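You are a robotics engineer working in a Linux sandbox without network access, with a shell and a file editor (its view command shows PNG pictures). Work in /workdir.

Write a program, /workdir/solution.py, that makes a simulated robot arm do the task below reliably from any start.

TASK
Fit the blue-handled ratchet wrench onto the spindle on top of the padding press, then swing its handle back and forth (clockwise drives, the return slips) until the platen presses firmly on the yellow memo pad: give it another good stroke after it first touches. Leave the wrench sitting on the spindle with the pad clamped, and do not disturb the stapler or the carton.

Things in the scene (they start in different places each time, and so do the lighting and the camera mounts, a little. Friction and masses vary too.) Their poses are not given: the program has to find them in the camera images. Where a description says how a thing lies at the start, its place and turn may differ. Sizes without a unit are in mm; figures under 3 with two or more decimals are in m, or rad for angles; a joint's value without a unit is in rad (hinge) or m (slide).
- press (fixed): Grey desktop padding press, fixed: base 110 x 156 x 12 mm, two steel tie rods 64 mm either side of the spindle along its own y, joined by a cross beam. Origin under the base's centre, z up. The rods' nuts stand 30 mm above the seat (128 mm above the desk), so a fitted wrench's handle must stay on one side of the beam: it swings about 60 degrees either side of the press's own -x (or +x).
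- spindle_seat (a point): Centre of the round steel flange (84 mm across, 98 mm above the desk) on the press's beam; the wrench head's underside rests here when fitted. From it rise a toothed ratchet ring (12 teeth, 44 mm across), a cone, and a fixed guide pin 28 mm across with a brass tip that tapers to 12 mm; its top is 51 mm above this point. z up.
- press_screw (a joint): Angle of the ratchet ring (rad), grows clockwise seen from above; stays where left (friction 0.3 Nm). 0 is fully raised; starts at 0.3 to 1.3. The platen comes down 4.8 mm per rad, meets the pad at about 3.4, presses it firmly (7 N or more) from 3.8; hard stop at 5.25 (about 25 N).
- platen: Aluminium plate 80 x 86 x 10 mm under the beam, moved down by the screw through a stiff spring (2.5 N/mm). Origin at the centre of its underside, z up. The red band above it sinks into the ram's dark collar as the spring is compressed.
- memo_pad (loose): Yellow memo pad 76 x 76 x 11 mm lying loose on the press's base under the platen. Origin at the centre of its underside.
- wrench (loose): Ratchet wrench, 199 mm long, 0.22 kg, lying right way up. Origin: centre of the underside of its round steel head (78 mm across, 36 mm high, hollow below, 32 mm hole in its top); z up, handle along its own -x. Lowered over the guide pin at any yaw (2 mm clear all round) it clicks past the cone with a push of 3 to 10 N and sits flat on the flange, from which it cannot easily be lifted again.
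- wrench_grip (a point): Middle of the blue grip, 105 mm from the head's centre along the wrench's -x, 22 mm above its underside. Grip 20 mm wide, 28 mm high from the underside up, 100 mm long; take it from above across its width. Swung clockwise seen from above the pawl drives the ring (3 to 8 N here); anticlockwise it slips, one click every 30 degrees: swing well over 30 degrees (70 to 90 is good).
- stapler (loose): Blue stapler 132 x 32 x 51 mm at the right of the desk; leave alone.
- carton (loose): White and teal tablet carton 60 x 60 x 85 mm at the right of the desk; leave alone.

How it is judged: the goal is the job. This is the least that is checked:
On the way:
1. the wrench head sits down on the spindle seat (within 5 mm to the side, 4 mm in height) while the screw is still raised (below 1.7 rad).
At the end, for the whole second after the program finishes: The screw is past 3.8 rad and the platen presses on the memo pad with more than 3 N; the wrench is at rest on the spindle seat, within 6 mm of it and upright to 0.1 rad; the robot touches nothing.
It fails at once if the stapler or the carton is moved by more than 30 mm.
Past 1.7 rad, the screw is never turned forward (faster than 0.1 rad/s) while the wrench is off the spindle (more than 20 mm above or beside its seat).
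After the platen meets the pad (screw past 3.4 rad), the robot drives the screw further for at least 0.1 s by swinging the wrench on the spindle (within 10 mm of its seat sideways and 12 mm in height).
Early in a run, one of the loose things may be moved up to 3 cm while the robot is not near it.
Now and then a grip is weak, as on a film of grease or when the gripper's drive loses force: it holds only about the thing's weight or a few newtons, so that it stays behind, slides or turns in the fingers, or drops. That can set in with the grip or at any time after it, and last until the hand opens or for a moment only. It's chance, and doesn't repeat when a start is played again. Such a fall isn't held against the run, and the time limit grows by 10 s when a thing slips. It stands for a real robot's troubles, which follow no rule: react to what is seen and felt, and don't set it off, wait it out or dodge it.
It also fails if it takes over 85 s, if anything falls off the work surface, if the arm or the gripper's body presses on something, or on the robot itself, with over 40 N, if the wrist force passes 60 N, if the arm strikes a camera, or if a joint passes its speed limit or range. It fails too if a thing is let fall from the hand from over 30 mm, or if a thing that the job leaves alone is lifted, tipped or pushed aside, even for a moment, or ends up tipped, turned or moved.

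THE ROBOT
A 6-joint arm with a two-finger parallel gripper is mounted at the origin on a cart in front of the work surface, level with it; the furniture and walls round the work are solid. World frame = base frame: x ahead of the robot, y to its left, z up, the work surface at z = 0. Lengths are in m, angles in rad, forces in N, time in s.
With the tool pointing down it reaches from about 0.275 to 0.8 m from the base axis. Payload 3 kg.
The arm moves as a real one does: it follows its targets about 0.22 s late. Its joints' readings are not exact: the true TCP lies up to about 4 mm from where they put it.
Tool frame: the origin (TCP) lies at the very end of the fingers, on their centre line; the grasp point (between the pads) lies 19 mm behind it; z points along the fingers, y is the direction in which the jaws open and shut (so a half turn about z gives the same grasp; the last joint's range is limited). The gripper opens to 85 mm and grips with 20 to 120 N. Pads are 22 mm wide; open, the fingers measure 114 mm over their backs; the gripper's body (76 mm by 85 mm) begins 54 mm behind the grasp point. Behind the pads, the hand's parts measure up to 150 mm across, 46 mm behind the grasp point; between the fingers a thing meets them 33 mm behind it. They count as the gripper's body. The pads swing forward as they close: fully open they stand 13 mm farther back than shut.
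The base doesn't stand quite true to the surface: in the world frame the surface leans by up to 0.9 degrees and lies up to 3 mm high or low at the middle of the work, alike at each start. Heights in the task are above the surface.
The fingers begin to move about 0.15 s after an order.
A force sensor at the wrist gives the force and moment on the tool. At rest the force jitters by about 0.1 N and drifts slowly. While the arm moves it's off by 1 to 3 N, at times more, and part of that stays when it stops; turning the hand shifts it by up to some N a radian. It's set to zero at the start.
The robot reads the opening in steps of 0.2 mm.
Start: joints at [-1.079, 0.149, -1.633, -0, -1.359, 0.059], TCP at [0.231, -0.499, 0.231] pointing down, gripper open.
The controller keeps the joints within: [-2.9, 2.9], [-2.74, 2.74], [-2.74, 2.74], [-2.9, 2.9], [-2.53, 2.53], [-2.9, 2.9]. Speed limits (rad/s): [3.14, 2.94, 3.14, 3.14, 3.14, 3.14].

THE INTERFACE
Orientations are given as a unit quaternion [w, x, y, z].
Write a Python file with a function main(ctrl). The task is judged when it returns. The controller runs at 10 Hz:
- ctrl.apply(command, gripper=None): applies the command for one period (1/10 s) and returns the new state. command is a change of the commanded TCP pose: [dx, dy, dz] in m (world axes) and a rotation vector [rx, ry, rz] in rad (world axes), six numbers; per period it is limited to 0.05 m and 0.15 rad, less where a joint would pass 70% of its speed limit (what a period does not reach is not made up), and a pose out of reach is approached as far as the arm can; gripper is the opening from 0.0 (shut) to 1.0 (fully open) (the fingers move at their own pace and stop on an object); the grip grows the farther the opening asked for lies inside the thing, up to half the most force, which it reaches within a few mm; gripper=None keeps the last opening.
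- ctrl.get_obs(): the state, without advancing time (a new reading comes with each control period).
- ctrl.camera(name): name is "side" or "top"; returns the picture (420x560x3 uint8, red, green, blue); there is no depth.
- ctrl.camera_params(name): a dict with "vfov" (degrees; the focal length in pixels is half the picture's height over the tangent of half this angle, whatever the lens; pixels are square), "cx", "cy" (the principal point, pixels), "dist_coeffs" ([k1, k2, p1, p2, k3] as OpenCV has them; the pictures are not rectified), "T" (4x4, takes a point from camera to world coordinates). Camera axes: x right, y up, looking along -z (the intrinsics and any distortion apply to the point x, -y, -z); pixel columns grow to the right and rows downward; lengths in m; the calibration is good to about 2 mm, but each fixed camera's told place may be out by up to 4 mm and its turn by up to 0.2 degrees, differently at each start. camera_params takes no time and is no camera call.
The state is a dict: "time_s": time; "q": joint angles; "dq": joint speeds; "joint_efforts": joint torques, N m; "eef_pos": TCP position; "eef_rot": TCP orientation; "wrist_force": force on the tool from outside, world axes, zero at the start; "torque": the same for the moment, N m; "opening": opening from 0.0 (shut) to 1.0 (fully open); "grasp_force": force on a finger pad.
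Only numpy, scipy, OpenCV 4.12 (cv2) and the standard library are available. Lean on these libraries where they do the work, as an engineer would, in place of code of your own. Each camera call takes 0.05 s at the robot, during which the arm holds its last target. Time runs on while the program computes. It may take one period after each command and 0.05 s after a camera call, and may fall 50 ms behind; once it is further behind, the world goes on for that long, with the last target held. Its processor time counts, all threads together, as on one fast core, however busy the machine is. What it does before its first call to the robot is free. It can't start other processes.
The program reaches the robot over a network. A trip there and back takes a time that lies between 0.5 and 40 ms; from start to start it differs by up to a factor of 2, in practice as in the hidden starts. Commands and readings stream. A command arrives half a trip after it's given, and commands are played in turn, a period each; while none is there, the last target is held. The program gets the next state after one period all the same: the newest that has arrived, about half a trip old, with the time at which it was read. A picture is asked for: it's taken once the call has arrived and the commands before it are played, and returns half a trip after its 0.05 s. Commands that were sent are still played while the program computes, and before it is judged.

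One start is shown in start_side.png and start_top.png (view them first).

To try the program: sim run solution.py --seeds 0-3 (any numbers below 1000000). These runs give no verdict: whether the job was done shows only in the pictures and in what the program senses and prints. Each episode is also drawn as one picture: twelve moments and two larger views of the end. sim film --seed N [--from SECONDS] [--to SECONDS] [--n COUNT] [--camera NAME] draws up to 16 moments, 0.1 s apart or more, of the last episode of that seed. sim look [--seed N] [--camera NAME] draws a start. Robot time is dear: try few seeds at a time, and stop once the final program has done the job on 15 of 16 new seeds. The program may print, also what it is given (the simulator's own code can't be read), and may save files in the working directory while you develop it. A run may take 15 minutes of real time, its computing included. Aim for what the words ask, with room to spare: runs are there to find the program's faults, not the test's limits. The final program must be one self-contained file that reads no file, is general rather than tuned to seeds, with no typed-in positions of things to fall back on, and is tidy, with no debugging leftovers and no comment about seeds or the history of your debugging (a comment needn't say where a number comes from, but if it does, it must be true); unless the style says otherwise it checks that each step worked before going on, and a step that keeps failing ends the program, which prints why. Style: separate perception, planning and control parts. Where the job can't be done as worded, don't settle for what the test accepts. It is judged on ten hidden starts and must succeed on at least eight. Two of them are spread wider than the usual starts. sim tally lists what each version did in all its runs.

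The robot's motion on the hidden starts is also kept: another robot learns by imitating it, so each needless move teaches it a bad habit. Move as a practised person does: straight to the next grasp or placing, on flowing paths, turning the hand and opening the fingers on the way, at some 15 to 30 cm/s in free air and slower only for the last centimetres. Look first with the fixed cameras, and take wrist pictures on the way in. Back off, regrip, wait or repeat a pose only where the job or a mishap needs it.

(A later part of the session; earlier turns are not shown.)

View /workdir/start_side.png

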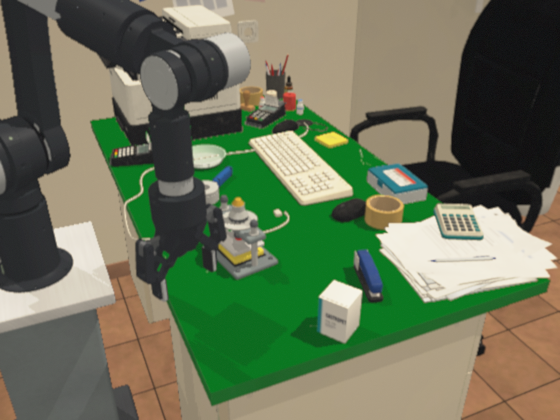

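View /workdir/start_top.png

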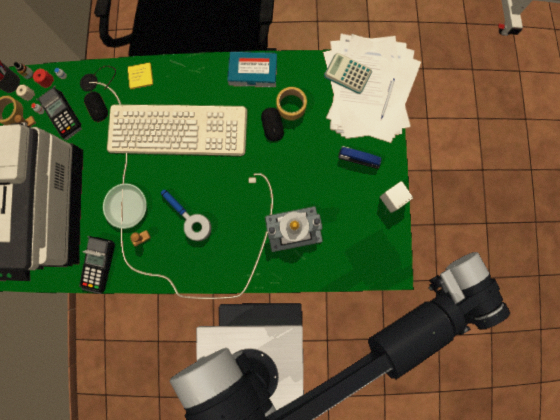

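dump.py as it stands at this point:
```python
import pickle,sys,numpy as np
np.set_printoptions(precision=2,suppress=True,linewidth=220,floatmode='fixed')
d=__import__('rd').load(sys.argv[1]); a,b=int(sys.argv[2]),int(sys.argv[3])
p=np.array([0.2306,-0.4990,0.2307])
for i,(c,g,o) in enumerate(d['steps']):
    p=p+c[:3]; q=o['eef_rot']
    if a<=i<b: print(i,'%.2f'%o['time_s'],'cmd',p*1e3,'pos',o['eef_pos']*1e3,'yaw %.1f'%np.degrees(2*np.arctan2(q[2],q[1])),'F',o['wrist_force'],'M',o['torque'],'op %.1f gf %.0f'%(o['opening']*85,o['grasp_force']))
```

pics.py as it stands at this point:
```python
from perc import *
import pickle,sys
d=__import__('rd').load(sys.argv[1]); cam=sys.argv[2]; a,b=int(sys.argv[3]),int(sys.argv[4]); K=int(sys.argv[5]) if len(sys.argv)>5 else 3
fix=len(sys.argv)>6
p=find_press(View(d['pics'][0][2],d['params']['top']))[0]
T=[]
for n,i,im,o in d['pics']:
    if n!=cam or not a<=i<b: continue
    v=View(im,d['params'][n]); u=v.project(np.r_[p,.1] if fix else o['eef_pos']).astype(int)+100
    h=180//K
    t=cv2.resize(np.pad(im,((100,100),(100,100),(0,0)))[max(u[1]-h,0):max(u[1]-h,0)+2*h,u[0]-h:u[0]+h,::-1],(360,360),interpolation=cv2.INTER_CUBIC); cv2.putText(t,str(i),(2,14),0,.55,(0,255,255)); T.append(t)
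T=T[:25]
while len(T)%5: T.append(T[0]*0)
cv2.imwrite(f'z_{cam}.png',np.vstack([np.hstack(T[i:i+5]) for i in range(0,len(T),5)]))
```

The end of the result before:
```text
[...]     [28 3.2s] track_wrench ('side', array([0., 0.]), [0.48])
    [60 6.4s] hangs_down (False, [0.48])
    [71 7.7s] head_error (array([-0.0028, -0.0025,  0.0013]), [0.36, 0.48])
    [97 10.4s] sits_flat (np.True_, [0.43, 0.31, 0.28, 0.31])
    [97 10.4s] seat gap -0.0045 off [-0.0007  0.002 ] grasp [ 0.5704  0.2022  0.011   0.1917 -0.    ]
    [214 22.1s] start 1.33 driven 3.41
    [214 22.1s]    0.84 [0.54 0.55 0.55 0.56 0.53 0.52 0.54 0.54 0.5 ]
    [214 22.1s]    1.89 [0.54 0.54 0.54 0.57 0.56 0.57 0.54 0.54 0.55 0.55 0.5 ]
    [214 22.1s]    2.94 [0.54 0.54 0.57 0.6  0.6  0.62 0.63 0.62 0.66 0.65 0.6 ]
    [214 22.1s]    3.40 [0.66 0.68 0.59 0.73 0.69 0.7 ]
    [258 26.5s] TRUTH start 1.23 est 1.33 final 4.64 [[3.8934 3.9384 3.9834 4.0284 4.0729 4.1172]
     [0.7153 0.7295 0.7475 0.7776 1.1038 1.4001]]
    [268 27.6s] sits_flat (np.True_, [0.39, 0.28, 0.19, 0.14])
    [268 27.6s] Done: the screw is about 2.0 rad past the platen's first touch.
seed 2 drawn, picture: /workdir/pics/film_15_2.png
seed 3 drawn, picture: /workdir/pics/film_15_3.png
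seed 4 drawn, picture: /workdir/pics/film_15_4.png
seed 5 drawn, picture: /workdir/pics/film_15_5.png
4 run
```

```bash
cd /workdir; python3 dump.py r25281_44453 38 62; python3 dump.py r25281_63194 60 110; python3 dump.py r25281_63194 285 342 | cut -c1-10,40- | awk 'NR%2'; python3 dump.py r25281_63194 412 452;  python3 pics.py r25281_63194 side 55 999 4 fix
```

View /workdir/z_side.png

```text
38 4.25 cmd [566.50 161.23  10.96] pos [566.84 161.15  14.02] yaw -78.2 F [ 0.06 -0.21 -0.25] M [-0.00  0.00  0.00] op 50.1 gf 0
39 4.35 cmd [566.50 161.23  10.96] pos [566.87 161.17  12.94] yaw -78.2 F [-0.29 -0.37 -0.38] M [-0.00  0.01  0.00] op 50.1 gf 0
40 4.45 cmd [566.50 161.23  12.96] pos [566.84 161.17  12.41] yaw -78.2 F [-0.31 -0.21 -0.07] M [ 0.01 -0.00 -0.00] op 47.6 gf 0
41 4.55 cmd [566.50 161.23  12.96] pos [566.80 161.18  12.34] yaw -78.2 F [-0.25 -0.20 -0.07] M [-0.00  0.00 -0.01] op 33.0 gf 0
42 4.65 cmd [566.50 161.23  12.96] pos [566.95 161.19  12.56] yaw -78.3 F [-3.63 -0.97 11.53] M [-0.17  0.59 -0.28] op 18.7 gf 55
43 4.75 cmd [566.50 161.23  13.57] pos [567.00 161.21  12.53] yaw -78.3 F [ 1.87  0.49 15.13] M [ 0.12 -0.38  0.09] op 18.5 gf 63
44 4.85 cmd [566.50 161.23  17.63] pos [566.86 161.19  12.35] yaw -78.3 F [0.79 0.56 4.41] M [ 0.12 -0.31 -0.05] op 18.5 gf 62
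45 4.95 cmd [566.50 161.23  27.69] pos [566.80 161.15  12.34] yaw -78.3 F [-0.30  0.11 -1.28] M [ 0.04 -0.03 -0.01] op 19.6 gf 17
46 5.05 cmd [566.49 161.24  27.50] pos [564.97 160.53  13.85] yaw -78.3 F [ 0.40 -0.43 -2.39] M [ 0.03 -0.10  0.03] op 19.6 gf 15
47 5.15 cmd [566.48 161.31  26.30] pos [563.92 160.18  19.28] yaw -78.3 F [ 0.08 -0.16 -0.99] M [ 0.02 -0.05  0.00] op 19.6 gf 12
48 5.25 cmd [566.46 161.42  23.64] pos [564.25 160.27  23.12] yaw -78.3 F [-0.30 -0.65 -0.70] M [-0.01  0.05 -0.01] op 19.6 gf 10
49 5.35 cmd [566.44 161.48  19.86] pos [564.42 160.33  23.92] yaw -78.3 F [-0.16  0.03 -0.54] M [-0.00  0.03 -0.01] op 19.4 gf 14
50 5.45 cmd [566.45 161.44  15.92] pos [564.42 160.34  23.92] yaw -78.3 F [-0.27  0.01 -0.26] M [ 0.01  0.05 -0.02] op 19.4 gf 14
51 5.55 cmd [566.47 161.33  12.90] pos [564.94 160.51  23.84] yaw -78.3 F [-0.70 -0.60  1.23] M [-0.06  0.18 -0.01] op 19.4 gf 15
52 5.65 cmd [566.49 161.25  11.33] pos [566.53 161.06  21.19] yaw -78.3 F [-0.52 -0.19  1.95] M [-0.04  0.17 -0.02] op 19.4 gf 16
53 5.75 cmd [566.50 161.23  10.96] pos [566.67 161.12  17.09] yaw -78.3 F [-0.03  0.08  1.97] M [-0.00  0.03 -0.02] op 19.4 gf 19
54 5.85 cmd [566.50 161.23  10.96] pos [566.65 161.09  14.12] yaw -78.3 F [-0.21 -0.17  1.37] M [ 0.01 -0.04 -0.02] op 19.6 gf 18
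55 5.95 cmd [566.50 161.23  10.96] pos [566.64 161.10  12.70] yaw -78.3 F [ 0.01 -0.10  1.06] M [ 0.01 -0.07 -0.02] op 19.6 gf 15
56 6.05 cmd [566.50 161.23  10.96] pos [566.66 161.12  12.18] yaw -78.3 F [-0.45 -0.16  1.26] M [ 0.01 -0.02 -0.03] op 19.6 gf 15
57 6.15 cmd [566.50 161.23  10.96] pos [566.66 161.11  11.96] yaw -78.3 F [-0.64 -0.03  1.11] M [-0.01  0.02 -0.02] op 19.6 gf 15
58 6.25 cmd [566.50 161.23  10.96] pos [566.69 161.11  11.84] yaw -78.3 F [-0.31 -0.06 -0.02] M [-0.00  0.01  0.01] op 21.9 gf 0
59 6.35 cmd [566.50 161.23  10.96] pos [566.71 161.13  11.67] yaw -78.3 F [ 0.01  0.22 -0.15] M [ 0.00 -0.00 -0.00] op 36.5 gf 0
60 6.45 cmd [566.50 161.23  10.96] pos [566.71 161.13  11.65] yaw -78.3 F [-0.04  0.02  0.07] M [ 0.00 -0.00  0.01] op 49.6 gf 0
61 6.55 cmd [566.50 161.23  11.63] pos [566.74 161.13  11.68] yaw -78.3 F [ 0.03  0.01 -0.15] M [ 0.01 -0.00  0.00] op 50.1 gf 0
60 6.72 cmd [570.46 199.03 178.63] pos [571.14 197.70 180.00] yaw -58.1 F [ 0.31 -0.12 -3.05] M [ 0.09  0.04 -0.02] op 18.5 gf 61
61 6.82 cmd [567.74 200.27 175.69] pos [571.02 198.07 179.81] yaw -58.2 F [ 0.40 -0.00 -3.12] M [ 0.08  0.04 -0.01] op 18.5 gf 61
62 6.92 cmd [565.02 201.51 169.24] pos [570.73 198.89 179.79] yaw -58.2 F [ 0.52 -0.04 -2.70] M [0.09 0.04 0.01] op 18.5 gf 61
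63 7.02 cmd [564.42 201.78 160.31] pos [569.61 200.17 178.28] yaw -58.2 F [ 1.00  0.10 -1.87] M [0.09 0.03 0.00] op 18.5 gf 61
64 7.12 cmd [564.42 201.78 150.91] pos [567.62 201.15 171.81] yaw -58.2 F [ 0.50 -0.01 -3.59] M [ 0.11  0.03 -0.01] op 18.5 gf 61
65 7.22 cmd [564.42 201.78 141.98] pos [565.92 201.49 164.67] yaw -58.2 F [ 0.05 -0.45 -2.74] M [0.08 0.07 0.01] op 18.5 gf 61
66 7.32 cmd [564.42 201.78 135.53] pos [565.33 201.67 155.90] yaw -58.2 F [ 1.24 -0.17 -1.78] M [ 0.10  0.04 -0.01] op 18.5 gf 61
67 7.42 cmd [564.42 201.78 132.53] pos [564.84 201.58 146.75] yaw -58.2 F [ 0.31  0.53 -3.35] M [ 0.09  0.05 -0.01] op 18.5 gf 61
68 7.52 cmd [564.42 201.78 129.53] pos [564.50 201.43 139.63] yaw -58.2 F [-0.41 -0.17 -3.06] M [ 0.11  0.06 -0.00] op 18.5 gf 61
69 7.62 cmd [564.42 201.78 126.53] pos [564.52 201.42 135.09] yaw -58.2 F [ 0.12  0.13 -2.58] M [0.10 0.06 0.01] op 18.5 gf 61
70 7.72 cmd [564.42 201.78 123.53] pos [564.80 201.58 131.75] yaw -58.2 F [ 1.62  1.09 -1.00] M [ 0.20 -0.28  0.14] op 18.5 gf 61
71 7.82 cmd [564.42 201.78 120.53] pos [565.58 202.02 129.11] yaw -58.2 F [3.73 2.58 0.74] M [ 0.31 -0.71  0.31] op 18.5 gf 61
72 7.92 cmd [564.53 201.86 119.01] pos [566.08 202.38 126.57] yaw -58.2 F [5.04 5.34 4.73] M [ 0.43 -1.16  0.52] op 18.5 gf 62
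73 8.02 cmd [564.75 202.09 119.88] pos [566.45 202.61 124.26] yaw -58.2 F [4.12 4.16 9.61] M [ 0.06 -1.33  0.44] op 18.5 gf 63
74 8.12 cmd [564.90 202.25 120.62] pos [566.50 202.69 123.07] yaw -58.2 F [4.14 4.69 7.92] M [ 0.22 -1.22  0.45] op 18.5 gf 62
75 8.22 cmd [565.07 202.43 121.28] pos [566.51 202.67 122.62] yaw -58.2 F [3.08 4.57 8.63] M [ 0.18 -1.04  0.38] op 18.5 gf 62
76 8.32 cmd [565.18 202.60 121.91] pos [566.52 202.65 122.58] yaw -58.2 F [3.32 4.73 8.67] M [ 0.18 -1.10  0.39] op 18.5 gf 63
77 8.42 cmd [565.30 202.78 122.54] pos [566.51 202.64 122.58] yaw -58.2 F [3.27 4.57 8.82] M [ 0.16 -1.11  0.40] op 18.5 gf 63
78 8.52 cmd [565.42 202.94 123.18] pos [566.51 202.67 122.58] yaw -58.2 F [3.20 4.65 8.87] M [ 0.19 -1.10  0.40] op 18.5 gf 63
79 8.62 cmd [565.53 203.11 123.81] pos [566.51 202.65 122.57] yaw -58.2 F [3.37 4.57 8.92] M [ 0.17 -1.10  0.40] op 18.5 gf 63
80 8.72 cmd [565.65 203.28 124.44] pos [566.52 202.64 122.58] yaw -58.2 F [3.24 4.63 8.78] M [ 0.18 -1.11  0.40] op 18.5 gf 63
81 8.82 cmd [565.77 203.45 125.07] pos [566.45 202.84 122.57] yaw -58.1 F [4.65 1.34 8.85] M [-0.40 -1.35  0.32] op 18.5 gf 63
82 8.92 cmd [565.92 203.49 125.70] pos [566.42 202.93 122.59] yaw -58.1 F [4.87 0.72 8.88] M [-0.54 -1.40  0.29] op 18.5 gf 62
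83 9.02 cmd [566.07 203.51 126.34] pos [566.32 202.89 122.60] yaw -58.1 F [5.74 0.91 8.73] M [-0.44 -1.53  0.37] op 18.5 gf 63
84 9.12 cmd [566.29 203.54 126.97] pos [566.13 202.92 122.82] yaw -58.1 F [5.35 0.98 7.92] M [-0.31 -1.40  0.36] op 18.5 gf 62
85 9.22 cmd [566.48 203.57 127.62] pos [566.07 202.96 123.26] yaw -58.1 F [5.32 1.57 6.06] M [-0.19 -1.31  0.37] op 18.5 gf 62
86 9.32 cmd [566.68 203.62 128.26] pos [566.05 202.97 123.62] yaw -58.1 F [5.18 1.81 4.43] M [-0.06 -1.22  0.40] op 18.5 gf 62
87 9.42 cmd [566.86 203.68 128.43] pos [566.02 202.97 124.01] yaw -58.1 F [5.00 2.13 2.82] M [ 0.07 -1.12  0.40] op 18.5 gf 62
88 9.52 cmd [567.04 203.75 128.11] pos [566.00 202.98 124.34] yaw -58.1 F [5.04 2.01 1.82] M [ 0.15 -1.02  0.42] op 18.5 gf 62
89 9.62 cmd [567.22 203.82 127.48] pos [565.98 203.01 124.56] yaw -58.1 F [4.73 1.93 0.75] M [ 0.21 -0.95  0.42] op 18.5 gf 61
90 9.72 cmd [567.38 203.88 126.41] pos [565.96 203.02 125.17] yaw -58.1 F [ 4.26  2.39 -1.53] M [ 0.39 -0.71  0.38] op 18.5 gf 61
91 9.82 cmd [567.51 203.96 124.46] pos [566.04 203.07 125.75] yaw -58.1 F [ 3.56  1.76 -2.91] M [ 0.42 -0.51  0.33] op 18.5 gf 61
92 9.92 cmd [567.59 203.99 121.74] pos [566.39 203.20 125.39] yaw -58.2 F [ 2.31  0.77 -1.38] M [ 0.15 -0.40  0.18] op 18.5 gf 61
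93 10.02 cmd [567.59 203.99 119.10] pos [566.46 203.19 124.51] yaw -58.2 F [2.62 0.16 1.89] M [-0.17 -0.66  0.17] op 18.5 gf 61
94 10.12 cmd [567.59 203.99 117.63] pos [566.39 203.11 123.42] yaw -58.2 F [ 3.18 -0.16  6.81] M [-0.53 -1.04  0.21] op 18.5 gf 62
95 10.22 cmd [567.63 203.99 117.84] pos [567.13 203.43 122.24] yaw -58.2 F [-0.38  0.63 10.57] M [-0.66 -0.52 -0.02] op 18.5 gf 63
96 10.32 cmd [567.63 203.99 118.38] pos [567.46 203.68 121.06] yaw -58.2 F [ 2.21  2.50 -4.70] M [ 0.55 -0.33  0.30] op 18.5 gf 61
97 10.42 cmd [567.66 204.02 116.61] pos [568.01 203.84 120.16] yaw -58.2 F [ 1.24  1.16 -1.64] M [ 0.12 -0.28  0.15] op 18.5 gf 61
98 10.52 cmd [567.66 204.02 115.01] pos [568.38 203.96 119.82] yaw -58.2 F [ 0.52 -0.72 -1.95] M [-0.14 -0.10  0.02] op 18.5 gf 61
99 10.62 cmd [567.66 204.02 113.48] pos [569.02 204.23 119.18] yaw -58.2 F [ 0.45 -0.94 -1.97] M [-0.19 -0.07 -0.04] op 18.5 gf 61
100 10.72 cmd [567.66 204.02 112.07] pos [568.84 204.13 117.32] yaw -58.2 F [ 0.78 -1.55 -2.66] M [-0.15 -0.07 -0.02] op 18.5 gf 61
101 10.82 cmd [567.66 204.02 111.03] pos [568.32 203.92 115.16] yaw -58.2 F [ 1.43  0.31 -2.64] M [ 0.10 -0.21  0.10] op 18.5 gf 61
102 10.92 cmd [567.66 204.02 110.03] pos [568.27 203.92 113.62] yaw -58.2 F [ 1.68  1.08 -2.39] M [ 0.16 -0.25  0.14] op 18.5 gf 61
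103 11.02 cmd [567.66 204.02 109.03] pos [568.05 204.11 112.36] yaw -58.2 F [ 1.74  0.63 -2.10] M [ 0.10 -0.22  0.11] op 18.5 gf 61
104 11.12 cmd [567.66 204.02 108.03] pos [567.99 204.21 111.76] yaw -58.2 F [-1.13  1.79  9.84] M [0.32 0.29 0.03] op 18.5 gf 62
105 11.22 cmd [567.66 204.02 112.71] pos [568.06 204.28 111.76] yaw -58.2 F [-2.95  1.62 10.31] M [ 0.28  0.65 -0.02] op 18.5 gf 63
106 11.32 cmd [567.66 204.02 112.71] pos [568.08 204.19 111.64] yaw -58.2 F [ 0.68 -0.02 -0.14] M [-0.02 -0.06 -0.01] op 20.8 gf 0
107 11.42 cmd [567.92 204.23 112.71] pos [568.07 204.21 111.66] yaw -58.2 F [0.00 0.36 0.23] M [ 0.00 -0.01 -0.01] op 24.0 gf 0
108 11.52 cmd [567.92 204.23 112.71] pos [567.62 204.95 111.51] yaw -58.4 F [ 0.57  0.21 -0.25] M [-0.01 -0.02 -0.00] op 24.0 gf 0
109 11.70 cmd [567.46 203.94 112.71] pos [566.64 204.31 110.67] yaw -58.2 F [ 0.35  0.24 -0.31] M [ 0.01 -0.02 -0.00] op 24.0 gf 0
285 29.30 s [556.10 186.71 114.00] yaw -45.0 F [-0.12 -1.47  0.75] M [-0.02 -0.01  0.00] op 24.0 gf 0
287 29.50 s [561.43 191.58 114.02] yaw -50.2 F [ 0.39 -0.23 -0.69] M [-0.01 -0.00 -0.00] op 24.0 gf 0
289 29.70 s [567.08 195.89 114.05] yaw -55.2 F [1.06 0.13 0.29] M [ 0.00 -0.00  0.01] op 24.0 gf 0
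291 29.90 s [569.28 199.13 113.77] yaw -57.7 F [ 0.33 -0.31  0.52] M [-0.02 -0.00  0.01] op 24.0 gf 0
293 30.10 s [568.15 202.11 113.51] yaw -56.9 F [-0.36  0.05  0.17] M [ 0.02  0.01 -0.02] op 24.0 gf 0
295 30.30 s [560.72 199.25 111.27] yaw -50.6 F [ 0.30  0.83 -0.17] M [ 0.01 -0.01 -0.01] op 24.0 gf 0
297 30.50 s [547.78 191.18 111.45] yaw -38.7 F [ 0.59  1.19 -0.19] M [ 0.02 -0.02 -0.00] op 24.0 gf 0
299 30.70 s [537.09 173.21 111.81] yaw -23.3 F [-0.52  0.90  0.04] M [ 0.01 -0.01  0.00] op 24.0 gf 0
301 30.90 s [531.47 151.14 112.11] yaw -6.7 F [-0.54 -0.53  0.23] M [ 0.01 -0.01 -0.00] op 24.0 gf 0
303 31.10 s [532.19 128.37 112.31] yaw 10.0 F [ 1.78  0.79 -0.89] M [-0.00 -0.00  0.00] op 24.0 gf 0
305 31.30 s [536.11 109.87 112.35] yaw 23.4 F [ 0.54 -0.62  0.97] M [-0.02 -0.02  0.00] op 24.0 gf 0
307 31.50 s [538.54  99.38 112.67] yaw 31.1 F [0.53 0.16 0.07] M [-0.02 -0.03 -0.01] op 24.0 gf 0
309 31.70 s [540.40  96.95 113.85] yaw 31.8 F [0.22 0.15 0.43] M [ 0.00 -0.02 -0.00] op 24.0 gf 0
311 31.90 s [539.71 102.24 113.56] yaw 23.3 F [ 0.73 -0.11 -1.64] M [-0.03 -0.04  0.01] op 24.0 gf 0
313 32.10 s [534.71 114.98 111.75] yaw 13.7 F [ 0.84 -0.66 -0.14] M [-0.00 -0.02  0.01] op 24.0 gf 0
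315 32.30 s [532.75 123.94 112.01] yaw 7.1 F [ 1.38 -0.29 -0.38] M [ 0.00 -0.03 -0.00] op 24.0 gf 0
317 32.50 s [531.04 131.04 112.00] yaw 1.7 F [-0.23 -0.67 -0.51] M [-0.01 -0.02  0.01] op 24.0 gf 0
319 32.70 s [529.43 137.70 112.07] yaw -3.5 F [ 0.78 -0.48  0.41] M [-0.02 -0.01  0.01] op 24.0 gf 0
321 32.90 s [531.01 145.12 113.34] yaw -8.7 F [-0.45 -0.76 -0.34] M [-0.00 -0.02  0.00] op 24.0 gf 0
323 33.10 s [532.87 152.31 113.22] yaw -13.8 F [-0.15 -0.41  0.57] M [-0.00 -0.00 -0.01] op 24.0 gf 0
325 33.30 s [535.54 159.40 113.24] yaw -19.0 F [ 1.15 -0.59  0.99] M [-0.01 -0.01  0.01] op 24.0 gf 0
327 33.50 s [538.68 166.30 113.29] yaw -24.2 F [-0.69  0.34 -0.02] M [-0.01  0.00  0.01] op 24.0 gf 0
329 33.70 s [541.80 172.67 113.29] yaw -29.3 F [ 0.72 -0.40  1.46] M [-0.01 -0.00  0.01] op 24.0 gf 0
331 33.90 s [545.58 178.78 113.29] yaw -34.5 F [ 0.60  0.23 -0.22] M [-0.00 -0.01  0.01] op 24.0 gf 0
333 34.10 s [549.94 184.54 113.32] yaw -39.6 F [ 0.54  0.07 -1.31] M [0.00 0.00 0.01] op 24.0 gf 0
335 34.30 s [554.75 189.85 113.31] yaw -44.8 F [ 0.18 -0.64  0.02] M [-0.01  0.00  0.00] op 24.0 gf 0
337 34.50 s [560.04 194.75 113.33] yaw -49.9 F [ 0.27 -0.74  0.43] M [-0.00  0.01  0.00] op 24.0 gf 0
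339 34.70 s [565.67 199.06 113.31] yaw -55.0 F [ 0.09 -0.22  0.45] M [ 0.00 -0.01 -0.00] op 24.0 gf 0
341 34.90 s [568.21 201.67 113.11] yaw -57.6 F [-0.21 -0.44 -0.09] M [-0.01 -0.01  0.00] op 24.0 gf 0
412 42.33 cmd [ 368.53 -283.18  213.25] pos [ 332.23 -340.53  218.61] yaw -46.6 F [0.21 0.87 0.46] M [ 0.00  0.00 -0.00] op 0.0 gf 0
413 42.42 cmd [ 383.85 -259.20  211.31] pos [ 347.52 -316.75  216.70] yaw -43.8 F [ 0.08  0.34 -0.96] M [-0.02 -0.01  0.00] op 0.0 gf 0
414 42.52 cmd [ 399.18 -235.22  209.38] pos [ 362.84 -292.96  214.82] yaw -41.0 F [ 0.44  0.75 -0.52] M [ 0.00 -0.01 -0.01] op 0.0 gf 0
415 42.62 cmd [ 414.50 -211.24  207.44] pos [ 378.17 -269.17  212.97] yaw -38.2 F [ 0.67 -0.85  0.20] M [-0.00 -0.01 -0.01] op 0.0 gf 0
416 42.73 cmd [ 429.83 -187.26  205.50] pos [ 393.52 -245.38  211.32] yaw -35.4 F [ 1.06 -0.34  0.09] M [-0.01 -0.02  0.00] op 0.0 gf 0
417 42.83 cmd [ 445.15 -163.28  203.56] pos [ 408.78 -221.53  211.13] yaw -32.6 F [ 1.84 -1.92 -0.28] M [-0.01 -0.00 -0.00] op 0.0 gf 0
418 42.92 cmd [ 460.48 -139.31  201.62] pos [ 422.28 -196.99  208.72] yaw -29.8 F [-0.21 -0.21  0.43] M [-0.00 -0.01  0.00] op 0.0 gf 0
419 43.02 cmd [ 475.80 -115.33  199.68] pos [ 435.95 -172.74  205.26] yaw -27.0 F [-0.79 -0.13 -0.64] M [ 0.01 -0.01  0.01] op 0.0 gf 0
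420 43.12 cmd [491.13 -91.35 197.75] pos [ 451.36 -149.13  203.52] yaw -24.2 F [ 0.13  0.38 -0.87] M [-0.01 -0.00  0.00] op 0.0 gf 0
421 43.23 cmd [506.45 -67.37 195.81] pos [ 466.77 -125.46  201.85] yaw -21.4 F [-1.26 -1.45 -0.63] M [-0.01 -0.00  0.01] op 0.0 gf 0
422 43.33 cmd [521.78 -43.39 193.87] pos [ 482.09 -101.76  200.11] yaw -18.6 F [ 0.32 -0.96 -0.63] M [ 0.00 -0.00  0.00] op 0.0 gf 0
423 43.42 cmd [537.10 -19.41 191.93] pos [497.44 -78.04 198.39] yaw -15.8 F [-0.61 -0.37  0.64] M [-0.01 -0.00  0.01] op 0.0 gf 0
424 43.52 cmd [552.43   4.57 189.99] pos [512.82 -54.26 196.67] yaw -13.0 F [ 0.72 -1.15 -0.77] M [ 0.00 -0.03  0.00] op 0.0 gf 0
425 43.62 cmd [567.75  28.55 188.05] pos [528.20 -30.48 194.97] yaw -10.4 F [-0.43 -0.37  0.01] M [-0.01 -0.01 -0.00] op 0.0 gf 0
426 43.73 cmd [583.08  52.53 186.11] pos [543.83  -6.67 193.28] yaw -7.6 F [2.14 0.30 0.27] M [ 0.00 -0.02  0.01] op 0.0 gf 0
427 43.83 cmd [598.40  76.50 184.18] pos [559.97  17.26 191.59] yaw -4.8 F [ 2.02 -0.07 -0.43] M [-0.01  0.00  0.01] op 0.0 gf 0
428 43.92 cmd [612.97  99.30 182.33] pos [576.67  41.29 189.93] yaw -2.0 F [ 0.92 -0.21 -0.88] M [ 0.01 -0.03  0.01] op 0.0 gf 0
429 44.02 cmd [625.07 118.23 180.80] pos [592.26  65.07 188.22] yaw 0.7 F [ 1.32 -0.62  0.78] M [-0.01 -0.02  0.01] op 0.0 gf 0
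430 44.12 cmd [633.50 131.43 179.74] pos [606.39  87.44 186.43] yaw 3.3 F [ 1.85 -0.27  0.36] M [ 0.02 -0.02  0.01] op 0.0 gf 0
431 44.23 cmd [638.06 138.57 179.16] pos [618.51 106.83 184.66] yaw 5.5 F [ 0.54 -0.83 -1.21] M [ 0.03 -0.03  0.00] op 0.0 gf 0
432 44.33 cmd [639.59 140.95 178.97] pos [627.40 121.60 183.01] yaw 7.2 F [-0.31  0.13 -0.91] M [ 0.03 -0.04  0.00] op 0.0 gf 0
433 44.42 cmd [639.70 141.13 178.95] pos [633.20 131.22 181.86] yaw 8.3 F [ 0.64  0.30 -0.37] M [ 0.02 -0.03  0.01] op 0.0 gf 0
434 44.52 cmd [639.70 141.13 178.95] pos [636.62 136.44 180.85] yaw 8.9 F [ 0.76 -0.08  0.21] M [ 0.03 -0.03  0.00] op 0.0 gf 0
435 44.62 cmd [639.70 141.13 178.95] pos [638.22 138.76 180.14] yaw 9.2 F [ 0.80 -0.08 -0.18] M [ 0.02 -0.03  0.00] op 0.0 gf 0
436 44.73 cmd [639.70 141.13 175.95] pos [638.96 139.68 179.86] yaw 9.3 F [ 0.67 -0.04 -0.06] M [-0.01 -0.02  0.00] op 0.0 gf 0
437 44.83 cmd [639.70 141.13 172.95] pos [639.13 140.08 179.15] yaw 9.3 F [ 0.49  0.12 -0.23] M [-0.01 -0.01  0.01] op 0.0 gf 0
438 44.92 cmd [639.70 141.13 169.95] pos [638.89 140.20 177.75] yaw 9.3 F [0.07 0.28 0.29] M [ 0.00 -0.01  0.00] op 0.0 gf 0
439 45.02 cmd [639.70 141.13 166.95] pos [639.61 140.52 176.18] yaw 9.3 F [0.27 0.25 0.06] M [-0.00 -0.00  0.01] op 0.0 gf 0
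440 45.12 cmd [639.70 141.13 163.95] pos [641.76 141.19 174.61] yaw 9.4 F [0.66 0.23 0.32] M [-0.00 -0.03  0.02] op 0.0 gf 0
441 45.23 cmd [639.70 141.13 160.95] pos [641.52 141.16 171.06] yaw 9.4 F [0.38 0.29 0.68] M [-0.01 -0.01  0.01] op 0.0 gf 0
442 45.33 cmd [639.70 141.13 157.95] pos [641.04 141.07 167.04] yaw 9.4 F [5.71 1.42 6.85] M [ 0.28 -1.01  0.01] op -0.0 gf 3
443 45.42 cmd [639.70 141.13 154.95] pos [642.43 141.51 164.83] yaw 9.4 F [8.23 2.39 8.33] M [ 0.46 -1.49  0.01] op -0.0 gf 4
444 45.52 cmd [639.70 141.13 151.95] pos [643.60 141.90 162.92] yaw 9.4 F [11.00  3.09 11.63] M [ 0.62 -2.07  0.01] op -0.0 gf 6
445 45.62 cmd [643.59 141.95 162.87] pos [644.80 142.29 160.92] yaw 9.4 F [13.99  4.26 13.51] M [ 0.79 -2.64 -0.01] op -0.0 gf 7
446 45.73 cmd [643.48 141.93 163.32] pos [643.99 142.06 158.84] yaw 9.4 F [2.80 0.36 2.64] M [ 0.11 -0.46  0.01] op -0.0 gf 1
447 45.83 cmd [642.86 141.80 165.90] pos [640.84 141.18 157.23] yaw 9.4 F [ 1.38 -0.41  0.88] M [ 0.02 -0.15  0.01] op -0.0 gf 0
448 45.92 cmd [641.70 141.55 170.67] pos [640.50 141.13 159.40] yaw 9.4 F [0.51 0.25 0.52] M [-0.01 -0.02 -0.00] op 0.0 gf 0
449 46.02 cmd [640.52 141.30 175.56] pos [641.19 141.31 162.10] yaw 9.4 F [ 0.46 -0.27  0.36] M [-0.00  0.00  0.01] op 0.0 gf 0
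450 46.12 cmd [639.84 141.16 178.38] pos [640.39 141.07 164.19] yaw 9.4 F [ 0.45 -0.30 -0.35] M [ 0.01 -0.02  0.00] op 0.0 gf 0
451 46.23 cmd [639.70 141.13 178.95] pos [639.82 140.94 169.22] yaw 9.4 F [ 0.29 -0.34 -0.04] M [ 0.02 -0.03  0.00] op 0.0 gf 0
```

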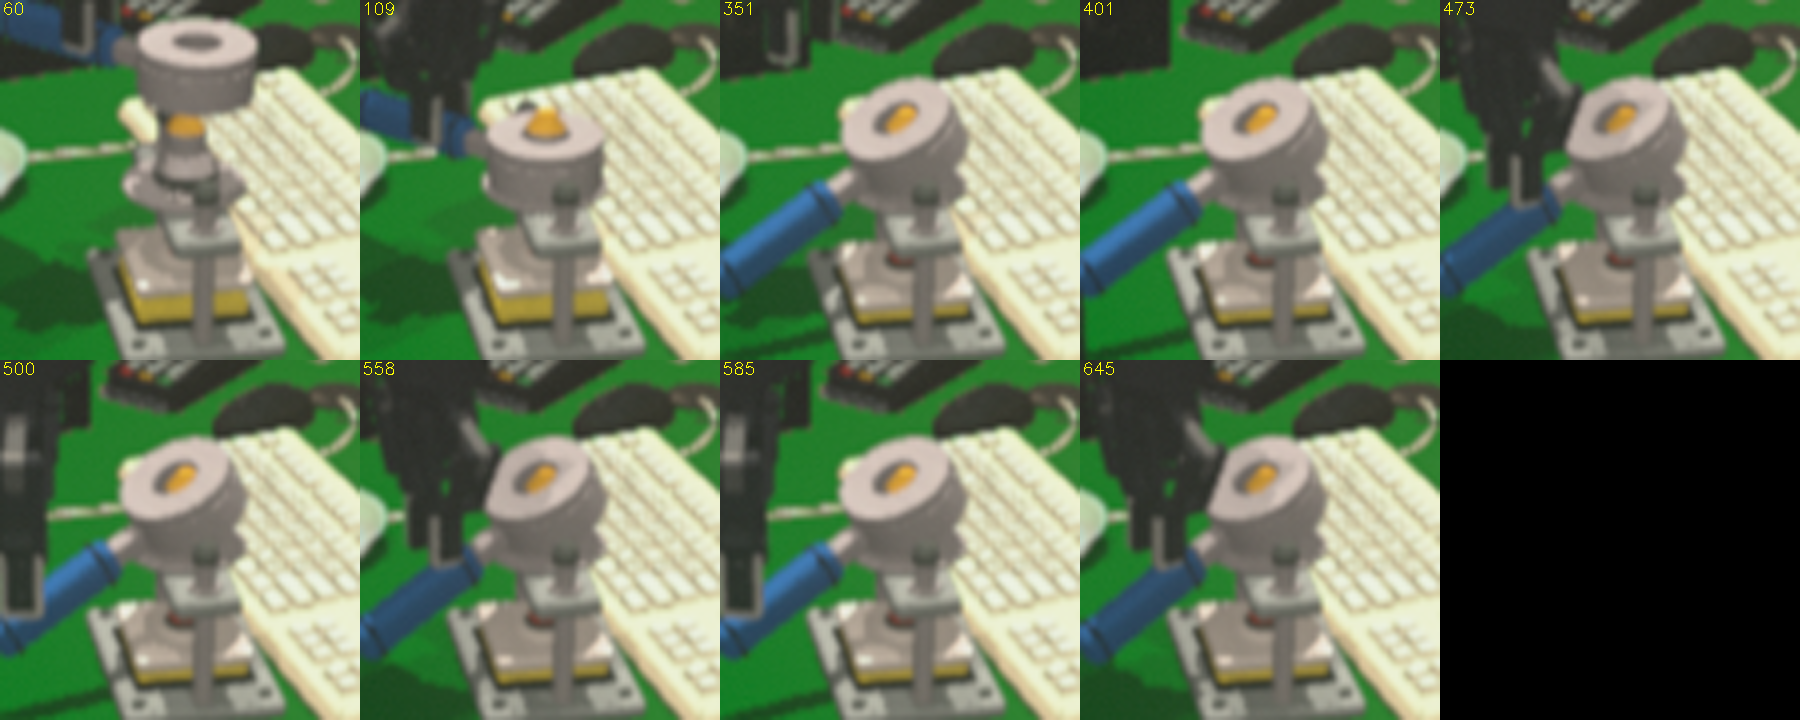

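```bash
cd /workdir; python3 dump.py r25281_63194 205 286 | cut -c1-10,40-;python3 dump.py r25281_89441 150 176 | cut -c1-10,40-
```

```bash
cd /workdir; sim film --seed 4 --from 24 --to 30 --n 16 --camera side
```

```text
205 21.30 s [533.64 140.92 113.54] yaw -8.6 F [-1.50 -4.68  1.21] M [-0.92  0.43  0.04] op 24.0 gf 3
206 21.40 s [535.38 149.58 113.09] yaw -14.9 F [-4.82 -4.99  0.61] M [-0.85  0.96  0.02] op 24.0 gf 3
207 21.50 s [537.66 157.87 112.88] yaw -21.2 F [-7.89 -3.41  1.48] M [-0.76  1.16  0.01] op 24.0 gf 3
208 21.60 s [541.08 165.91 112.89] yaw -27.4 F [-7.72 -4.62  1.64] M [-0.65  1.23  0.01] op 24.0 gf 3
209 21.70 s [545.40 173.55 112.90] yaw -33.7 F [-7.48 -3.59  1.16] M [-0.50  1.36 -0.00] op 24.0 gf 3
210 21.80 s [550.53 180.68 112.92] yaw -40.0 F [-9.31 -1.39  1.82] M [-0.31  1.49 -0.00] op 24.0 gf 3
211 21.90 s [556.19 187.04 112.89] yaw -46.0 F [-8.66 -0.42  1.49] M [-0.15  1.49  0.01] op 24.0 gf 3
212 22.00 s [561.56 192.17 112.80] yaw -51.1 F [-8.28  0.72  2.29] M [ 0.03  1.59 -0.00] op 24.0 gf 3
213 22.10 s [565.61 195.60 112.69] yaw -54.7 F [-8.36  0.55  2.49] M [0.07 1.49 0.01] op 24.0 gf 3
214 22.20 s [567.93 197.41 112.63] yaw -56.7 F [-6.95  0.52  2.07] M [0.04 1.42 0.02] op 24.0 gf 3
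215 22.30 s [568.88 198.10 112.65] yaw -57.6 F [-6.87  0.08  2.13] M [0.02 1.35 0.01] op 24.0 gf 3
216 22.40 s [568.90 198.13 112.64] yaw -57.3 F [-6.91  1.02  2.49] M [0.13 1.36 0.01] op 24.0 gf 3
217 22.50 s [568.15 197.76 112.30] yaw -54.9 F [-1.11  0.12  1.51] M [-0.05  0.40 -0.01] op 24.0 gf 1
218 22.60 s [562.57 195.46 111.31] yaw -50.3 F [ 1.00  0.08 -0.53] M [ 0.01 -0.02 -0.01] op 24.0 gf 0
219 22.70 s [555.83 191.70 111.13] yaw -44.0 F [ 0.63 -0.15  0.29] M [ 0.04 -0.03  0.01] op 24.0 gf 0
220 22.80 s [549.45 184.77 111.48] yaw -37.0 F [-0.86  0.52  1.22] M [ 0.04 -0.07  0.01] op 24.0 gf 0
221 22.90 s [543.89 176.24 111.73] yaw -29.6 F [ 1.16 -0.46 -0.16] M [ 0.03 -0.05 -0.00] op 24.0 gf 0
222 23.00 s [539.40 166.78 111.86] yaw -22.0 F [ 0.25  0.54 -0.26] M [ 0.05 -0.07 -0.01] op 24.0 gf 0
223 23.10 s [536.15 156.89 111.99] yaw -14.4 F [-0.15  0.93 -0.82] M [ 0.11 -0.02 -0.01] op 24.0 gf 0
224 23.20 s [534.09 147.50 112.04] yaw -7.6 F [ 0.21  1.55 -0.56] M [ 0.01 -0.02  0.00] op 24.0 gf 0
225 23.30 s [533.32 139.97 112.20] yaw -2.4 F [0.48 0.60 0.11] M [-0.03  0.01  0.01] op 24.0 gf 0
226 23.40 s [533.02 135.29 112.27] yaw 0.8 F [ 0.41 -0.17 -0.38] M [-0.00 -0.01  0.00] op 24.0 gf 0
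227 23.50 s [532.90 133.11 112.26] yaw 2.4 F [0.86 0.21 0.01] M [ 0.04 -0.08 -0.01] op 24.0 gf 0
228 23.60 s [532.13 132.52 112.32] yaw 2.6 F [ 0.74  0.17 -0.33] M [ 0.05 -0.06 -0.00] op 24.0 gf 0
229 23.70 s [531.86 132.41 112.68] yaw 0.6 F [0.65 0.03 0.47] M [ 0.01 -0.01 -0.01] op 24.0 gf 0
230 23.80 s [531.34 134.47 112.69] yaw -3.2 F [ 1.07 -1.32  1.02] M [-0.03 -0.02  0.02] op 24.0 gf 0
231 23.90 s [531.05 140.24 113.35] yaw -8.1 F [ 0.82 -0.93 -0.39] M [-0.05  0.07  0.01] op 24.0 gf 0
232 24.00 s [533.56 148.17 114.37] yaw -13.8 F [ 0.05 -0.48 -0.16] M [-0.06  0.05  0.01] op 24.0 gf 0
233 24.10 s [536.98 156.49 114.54] yaw -19.8 F [1.16 0.08 0.28] M [-0.06  0.08 -0.00] op 24.0 gf 0
234 24.20 s [540.35 164.32 114.47] yaw -26.0 F [-2.16 -3.33  1.77] M [-0.66  0.58  0.03] op 24.0 gf 2
235 24.30 s [543.70 171.22 114.45] yaw -32.2 F [-5.52 -4.39  3.79] M [-0.77  1.11  0.03] op 24.0 gf 3
236 24.40 s [547.98 178.02 114.33] yaw -38.1 F [-7.67 -3.08  4.01] M [-0.54  1.52  0.02] op 24.0 gf 3
237 24.50 s [552.32 183.61 114.26] yaw -43.0 F [-6.92 -1.72  4.36] M [-0.41  1.53  0.03] op 24.0 gf 3
238 24.60 s [555.52 187.29 114.13] yaw -46.2 F [-7.17 -1.27  4.34] M [-0.40  1.44  0.02] op 24.0 gf 3
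239 24.70 s [557.27 189.15 114.12] yaw -48.0 F [-6.74 -1.41  5.28] M [-0.40  1.41  0.03] op 24.0 gf 3
240 24.80 s [558.04 189.96 114.15] yaw -48.9 F [-6.80 -2.23  5.32] M [-0.42  1.37  0.01] op 24.0 gf 3
241 24.90 s [558.33 190.22 114.17] yaw -49.3 F [-7.01 -2.55  5.02] M [-0.47  1.37  0.04] op 24.0 gf 3
242 25.00 s [558.35 190.24 114.18] yaw -49.3 F [-7.13 -2.43  5.18] M [-0.45  1.38  0.04] op 24.0 gf 3
243 25.10 s [558.36 190.28 114.17] yaw -48.4 F [-6.18 -1.78  4.09] M [-0.24  1.24  0.02] op 24.0 gf 3
244 25.20 s [557.50 189.88 113.63] yaw -46.2 F [ 0.40 -1.18  1.83] M [-0.32  0.16  0.03] op 24.0 gf 1
245 25.30 s [553.08 188.11 112.55] yaw -42.6 F [ 0.56  0.62 -0.74] M [-0.04 -0.01 -0.00] op 24.0 gf 0
246 25.40 s [548.55 184.94 112.38] yaw -37.8 F [ 1.00  1.55 -0.55] M [ 0.30 -0.45 -0.05] op 24.0 gf 2
247 25.50 s [544.02 178.73 112.55] yaw -32.0 F [-0.51 -0.50 -0.15] M [ 0.03 -0.08 -0.00] op 24.0 gf 0
248 25.60 s [539.68 170.57 112.66] yaw -25.2 F [ 0.64  0.77 -0.68] M [ 0.04 -0.05  0.00] op 24.0 gf 0
249 25.70 s [536.07 161.06 112.77] yaw -17.9 F [ 0.70 -0.46 -0.26] M [ 0.03 -0.04 -0.00] op 24.0 gf 0
250 25.80 s [533.61 150.65 112.89] yaw -10.1 F [-0.47  0.33 -0.38] M [ 0.07 -0.04  0.00] op 24.0 gf 0
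251 25.90 s [532.38 139.90 112.93] yaw -2.3 F [0.17 1.02 0.32] M [0.24 0.16 0.01] op 24.0 gf 1
252 26.00 s [532.65 129.36 113.02] yaw 5.4 F [-0.29  0.56  1.64] M [ 0.04 -0.03 -0.01] op 24.0 gf 0
253 26.10 s [534.20 119.48 113.15] yaw 12.5 F [ 0.27 -0.19  0.51] M [ 0.04 -0.00  0.01] op 24.0 gf 0
254 26.20 s [536.06 110.78 113.17] yaw 18.8 F [-0.57 -0.03 -0.53] M [ 0.05  0.04 -0.00] op 24.0 gf 0
255 26.30 s [537.51 103.44 113.16] yaw 24.2 F [ 0.23  0.43 -0.58] M [ 0.09 -0.07 -0.00] op 24.0 gf 0
256 26.40 s [538.59  97.81 113.15] yaw 28.3 F [ 0.07  0.62 -0.21] M [ 0.20 -0.10 -0.02] op 24.0 gf 0
257 26.50 s [540.24  94.33 114.03] yaw 31.0 F [-0.43  0.12  0.02] M [ 0.08  0.02 -0.01] op 24.0 gf 0
258 26.60 s [541.54  92.47 114.24] yaw 32.5 F [0.95 0.00 0.19] M [-0.02 -0.02 -0.01] op 24.0 gf 0
259 26.70 s [541.81  92.36 114.05] yaw 31.5 F [1.22 0.06 0.22] M [ 0.01 -0.01 -0.01] op 24.0 gf 0
260 26.80 s [541.59  93.61 114.04] yaw 27.9 F [ 1.50 -0.71  0.02] M [-0.04 -0.02  0.00] op 24.0 gf 0
261 26.90 s [540.60  98.87 114.01] yaw 23.1 F [-0.47 -0.63  1.19] M [-0.12 -0.00  0.02] op 24.0 gf 0
262 27.00 s [537.93 105.61 112.83] yaw 17.9 F [1.06 0.74 0.18] M [-0.03 -0.06  0.00] op 24.0 gf 0
263 27.10 s [535.70 111.89 112.23] yaw 13.4 F [-0.26  0.16 -0.43] M [-0.03 -0.03  0.01] op 24.0 gf 0
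264 27.20 s [534.62 116.81 112.52] yaw 9.9 F [ 0.72  0.90 -0.32] M [-0.01 -0.03  0.01] op 24.0 gf 0
265 27.30 s [533.75 120.84 112.55] yaw 6.9 F [ 0.60  0.34 -0.16] M [-0.01 -0.01  0.00] op 24.0 gf 0
266 27.40 s [532.91 124.50 112.54] yaw 4.1 F [ 0.52  0.06 -0.94] M [-0.02 -0.02  0.02] op 24.0 gf 0
267 27.50 s [532.07 128.00 112.53] yaw 1.5 F [ 0.98 -0.41  0.11] M [-0.01 -0.02  0.00] op 24.0 gf 0
268 27.60 s [531.25 131.35 112.53] yaw -1.2 F [-0.27 -0.30  0.53] M [-0.01 -0.02 -0.00] op 24.0 gf 0
269 27.70 s [530.56 134.67 112.65] yaw -3.8 F [ 0.12  0.09 -0.15] M [-0.02 -0.01  0.01] op 24.0 gf 0
270 27.80 s [531.29 138.40 113.71] yaw -6.3 F [0.25 0.24 0.66] M [-0.00 -0.01 -0.00] op 24.0 gf 0
271 27.90 s [532.14 142.10 113.92] yaw -8.9 F [0.08 0.06 0.72] M [-0.00 -0.02  0.00] op 24.0 gf 0
272 28.00 s [532.99 145.70 113.86] yaw -11.5 F [-0.35 -0.37  0.02] M [-0.01 -0.01 -0.01] op 24.0 gf 0
273 28.10 s [534.06 149.27 113.84] yaw -14.1 F [ 0.57  0.55 -0.01] M [-0.02 -0.00  0.01] op 24.0 gf 0
274 28.20 s [535.32 152.84 113.85] yaw -16.6 F [-0.18  0.24 -0.53] M [-0.01 -0.01  0.00] op 24.0 gf 0
275 28.30 s [536.76 156.39 113.87] yaw -19.2 F [-0.05 -1.03  0.50] M [-0.00 -0.01  0.00] op 24.0 gf 0
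276 28.40 s [538.41 159.89 113.90] yaw -21.8 F [ 0.53 -0.32  0.53] M [-0.02  0.00  0.00] op 24.0 gf 0
277 28.50 s [539.85 163.20 113.90] yaw -24.4 F [-0.06 -0.17 -0.74] M [-0.02 -0.01 -0.00] op 24.0 gf 0
278 28.60 s [541.29 166.41 113.90] yaw -27.0 F [0.29 0.39 0.27] M [-0.01  0.01  0.00] op 24.0 gf 0
279 28.70 s [543.03 169.59 113.93] yaw -29.5 F [-0.14 -0.54  0.42] M [-0.02  0.00  0.01] op 24.0 gf 0
280 28.80 s [544.89 172.69 113.94] yaw -32.1 F [ 0.46 -0.08 -0.87] M [-0.01 -0.00  0.00] op 24.0 gf 0
281 28.90 s [546.86 175.69 113.95] yaw -34.7 F [ 0.61  0.56 -0.06] M [-0.00 -0.01 -0.00] op 24.0 gf 0
282 29.00 s [549.00 178.60 113.97] yaw -37.3 F [ 0.53  0.44 -0.47] M [ 0.00 -0.01 -0.00] op 24.0 gf 0
283 29.10 s [551.24 181.42 113.97] yaw -39.8 F [0.35 0.16 0.32] M [ 0.01 -0.00  0.00] op 24.0 gf 0
284 29.20 s [553.62 184.13 113.99] yaw -42.4 F [-0.25  0.37  0.45] M [-0.02 -0.00  0.00] op 24.0 gf 0
285 29.30 s [556.10 186.71 114.00] yaw -45.0 F [-0.12 -1.47  0.75] M [-0.02 -0.01  0.00] op 24.0 gf 0
150 15.78 s [610.77 151.02 114.90] yaw 27.8 F [-0.29  0.88  1.00] M [ 0.02  0.00 -0.00] op 24.0 gf 0
151 15.88 s [608.97 155.31 114.26] yaw 31.0 F [0.17 0.69 0.65] M [ 0.02 -0.00 -0.01] op 24.0 gf 0
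152 15.98 s [607.45 157.02 113.29] yaw 32.6 F [ 0.41 -0.38  0.38] M [-0.03 -0.05 -0.01] op 24.0 gf 0
153 16.08 s [606.98 157.27 112.93] yaw 32.8 F [ 0.13 -0.10  0.41] M [-0.04 -0.07 -0.01] op 24.0 gf 0
154 16.18 s [606.94 157.27 112.91] yaw 31.5 F [-0.20  0.14 -0.03] M [-0.01  0.01  0.01] op 24.0 gf 0
155 16.28 s [607.33 155.81 112.91] yaw 28.4 F [0.33 0.55 0.35] M [0.03 0.01 0.00] op 24.0 gf 0
156 16.38 s [608.85 150.28 113.02] yaw 23.6 F [-0.01 -0.04  0.54] M [ 0.12 -0.03  0.01] op 24.0 gf 0
157 16.48 s [611.96 143.14 114.28] yaw 18.0 F [-0.03 -0.65 -0.06] M [ 0.02  0.00 -0.00] op 24.0 gf 0
158 16.58 s [614.39 135.11 114.81] yaw 12.0 F [ 0.42 -0.19 -0.34] M [ 0.05 -0.03 -0.00] op 24.0 gf 0
159 16.68 s [616.14 126.89 114.83] yaw 5.8 F [-2.14  3.46  0.21] M [0.58 0.13 0.04] op 24.0 gf 2
160 16.78 s [617.62 119.08 114.78] yaw -0.3 F [-5.69  3.76  1.39] M [0.79 0.83 0.10] op 24.0 gf 2
161 16.88 s [617.66 110.78 114.01] yaw -6.6 F [-0.93  4.73  5.92] M [1.03 0.05 0.07] op 24.0 gf 3
162 16.98 s [616.16 102.07 114.26] yaw -12.9 F [6.02 4.95 2.41] M [ 0.99 -1.15  0.01] op 24.0 gf 3
163 17.08 s [614.27  93.62 114.51] yaw -19.2 F [7.68 6.57 2.50] M [ 0.84 -1.36  0.01] op 24.0 gf 3
164 17.18 s [611.13  85.39 114.48] yaw -25.6 F [6.29 3.03 1.69] M [ 0.72 -1.38  0.02] op 24.0 gf 3
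165 17.28 s [607.01  77.53 114.44] yaw -31.9 F [9.18 3.23 2.38] M [ 0.49 -1.61 -0.00] op 24.0 gf 3
166 17.38 s [602.14  70.23 114.45] yaw -38.2 F [8.24 3.54 1.80] M [ 0.36 -1.62 -0.01] op 24.0 gf 3
167 17.48 s [596.63  63.65 114.46] yaw -44.3 F [10.02  0.32  0.30] M [ 0.13 -1.75 -0.00] op 24.0 gf 3
168 17.58 s [591.28  58.30 114.54] yaw -49.5 F [10.86 -0.18  1.12] M [-0.03 -1.76 -0.00] op 24.0 gf 3
169 17.68 s [587.15  54.67 114.64] yaw -53.3 F [ 8.78 -1.17  0.10] M [-0.13 -1.69 -0.00] op 24.0 gf 3
170 17.78 s [584.74  52.67 114.71] yaw -55.4 F [ 8.39 -0.77 -0.14] M [-0.15 -1.63 -0.01] op 24.0 gf 3
171 17.88 s [583.66  51.83 114.69] yaw -56.5 F [ 8.91 -0.64  0.18] M [-0.11 -1.61  0.01] op 24.0 gf 3
172 17.98 s [583.18  51.46 114.62] yaw -57.0 F [ 8.71 -0.62  0.64] M [-0.14 -1.59  0.01] op 24.0 gf 3
173 18.08 s [583.02  51.35 114.61] yaw -57.1 F [ 8.99 -0.62  0.61] M [-0.12 -1.60  0.01] op 24.0 gf 3
174 18.18 s [583.02  51.37 114.61] yaw -57.2 F [ 8.89 -0.66  0.61] M [-0.12 -1.59  0.01] op 24.0 gf 3
175 18.28 s [582.97  51.33 114.59] yaw -56.3 F [ 8.08 -0.75  0.72] M [-0.16 -1.43 -0.02] op 24.0 gf 3
```

```text
picture: /workdir/pics/part_0_4.png
```

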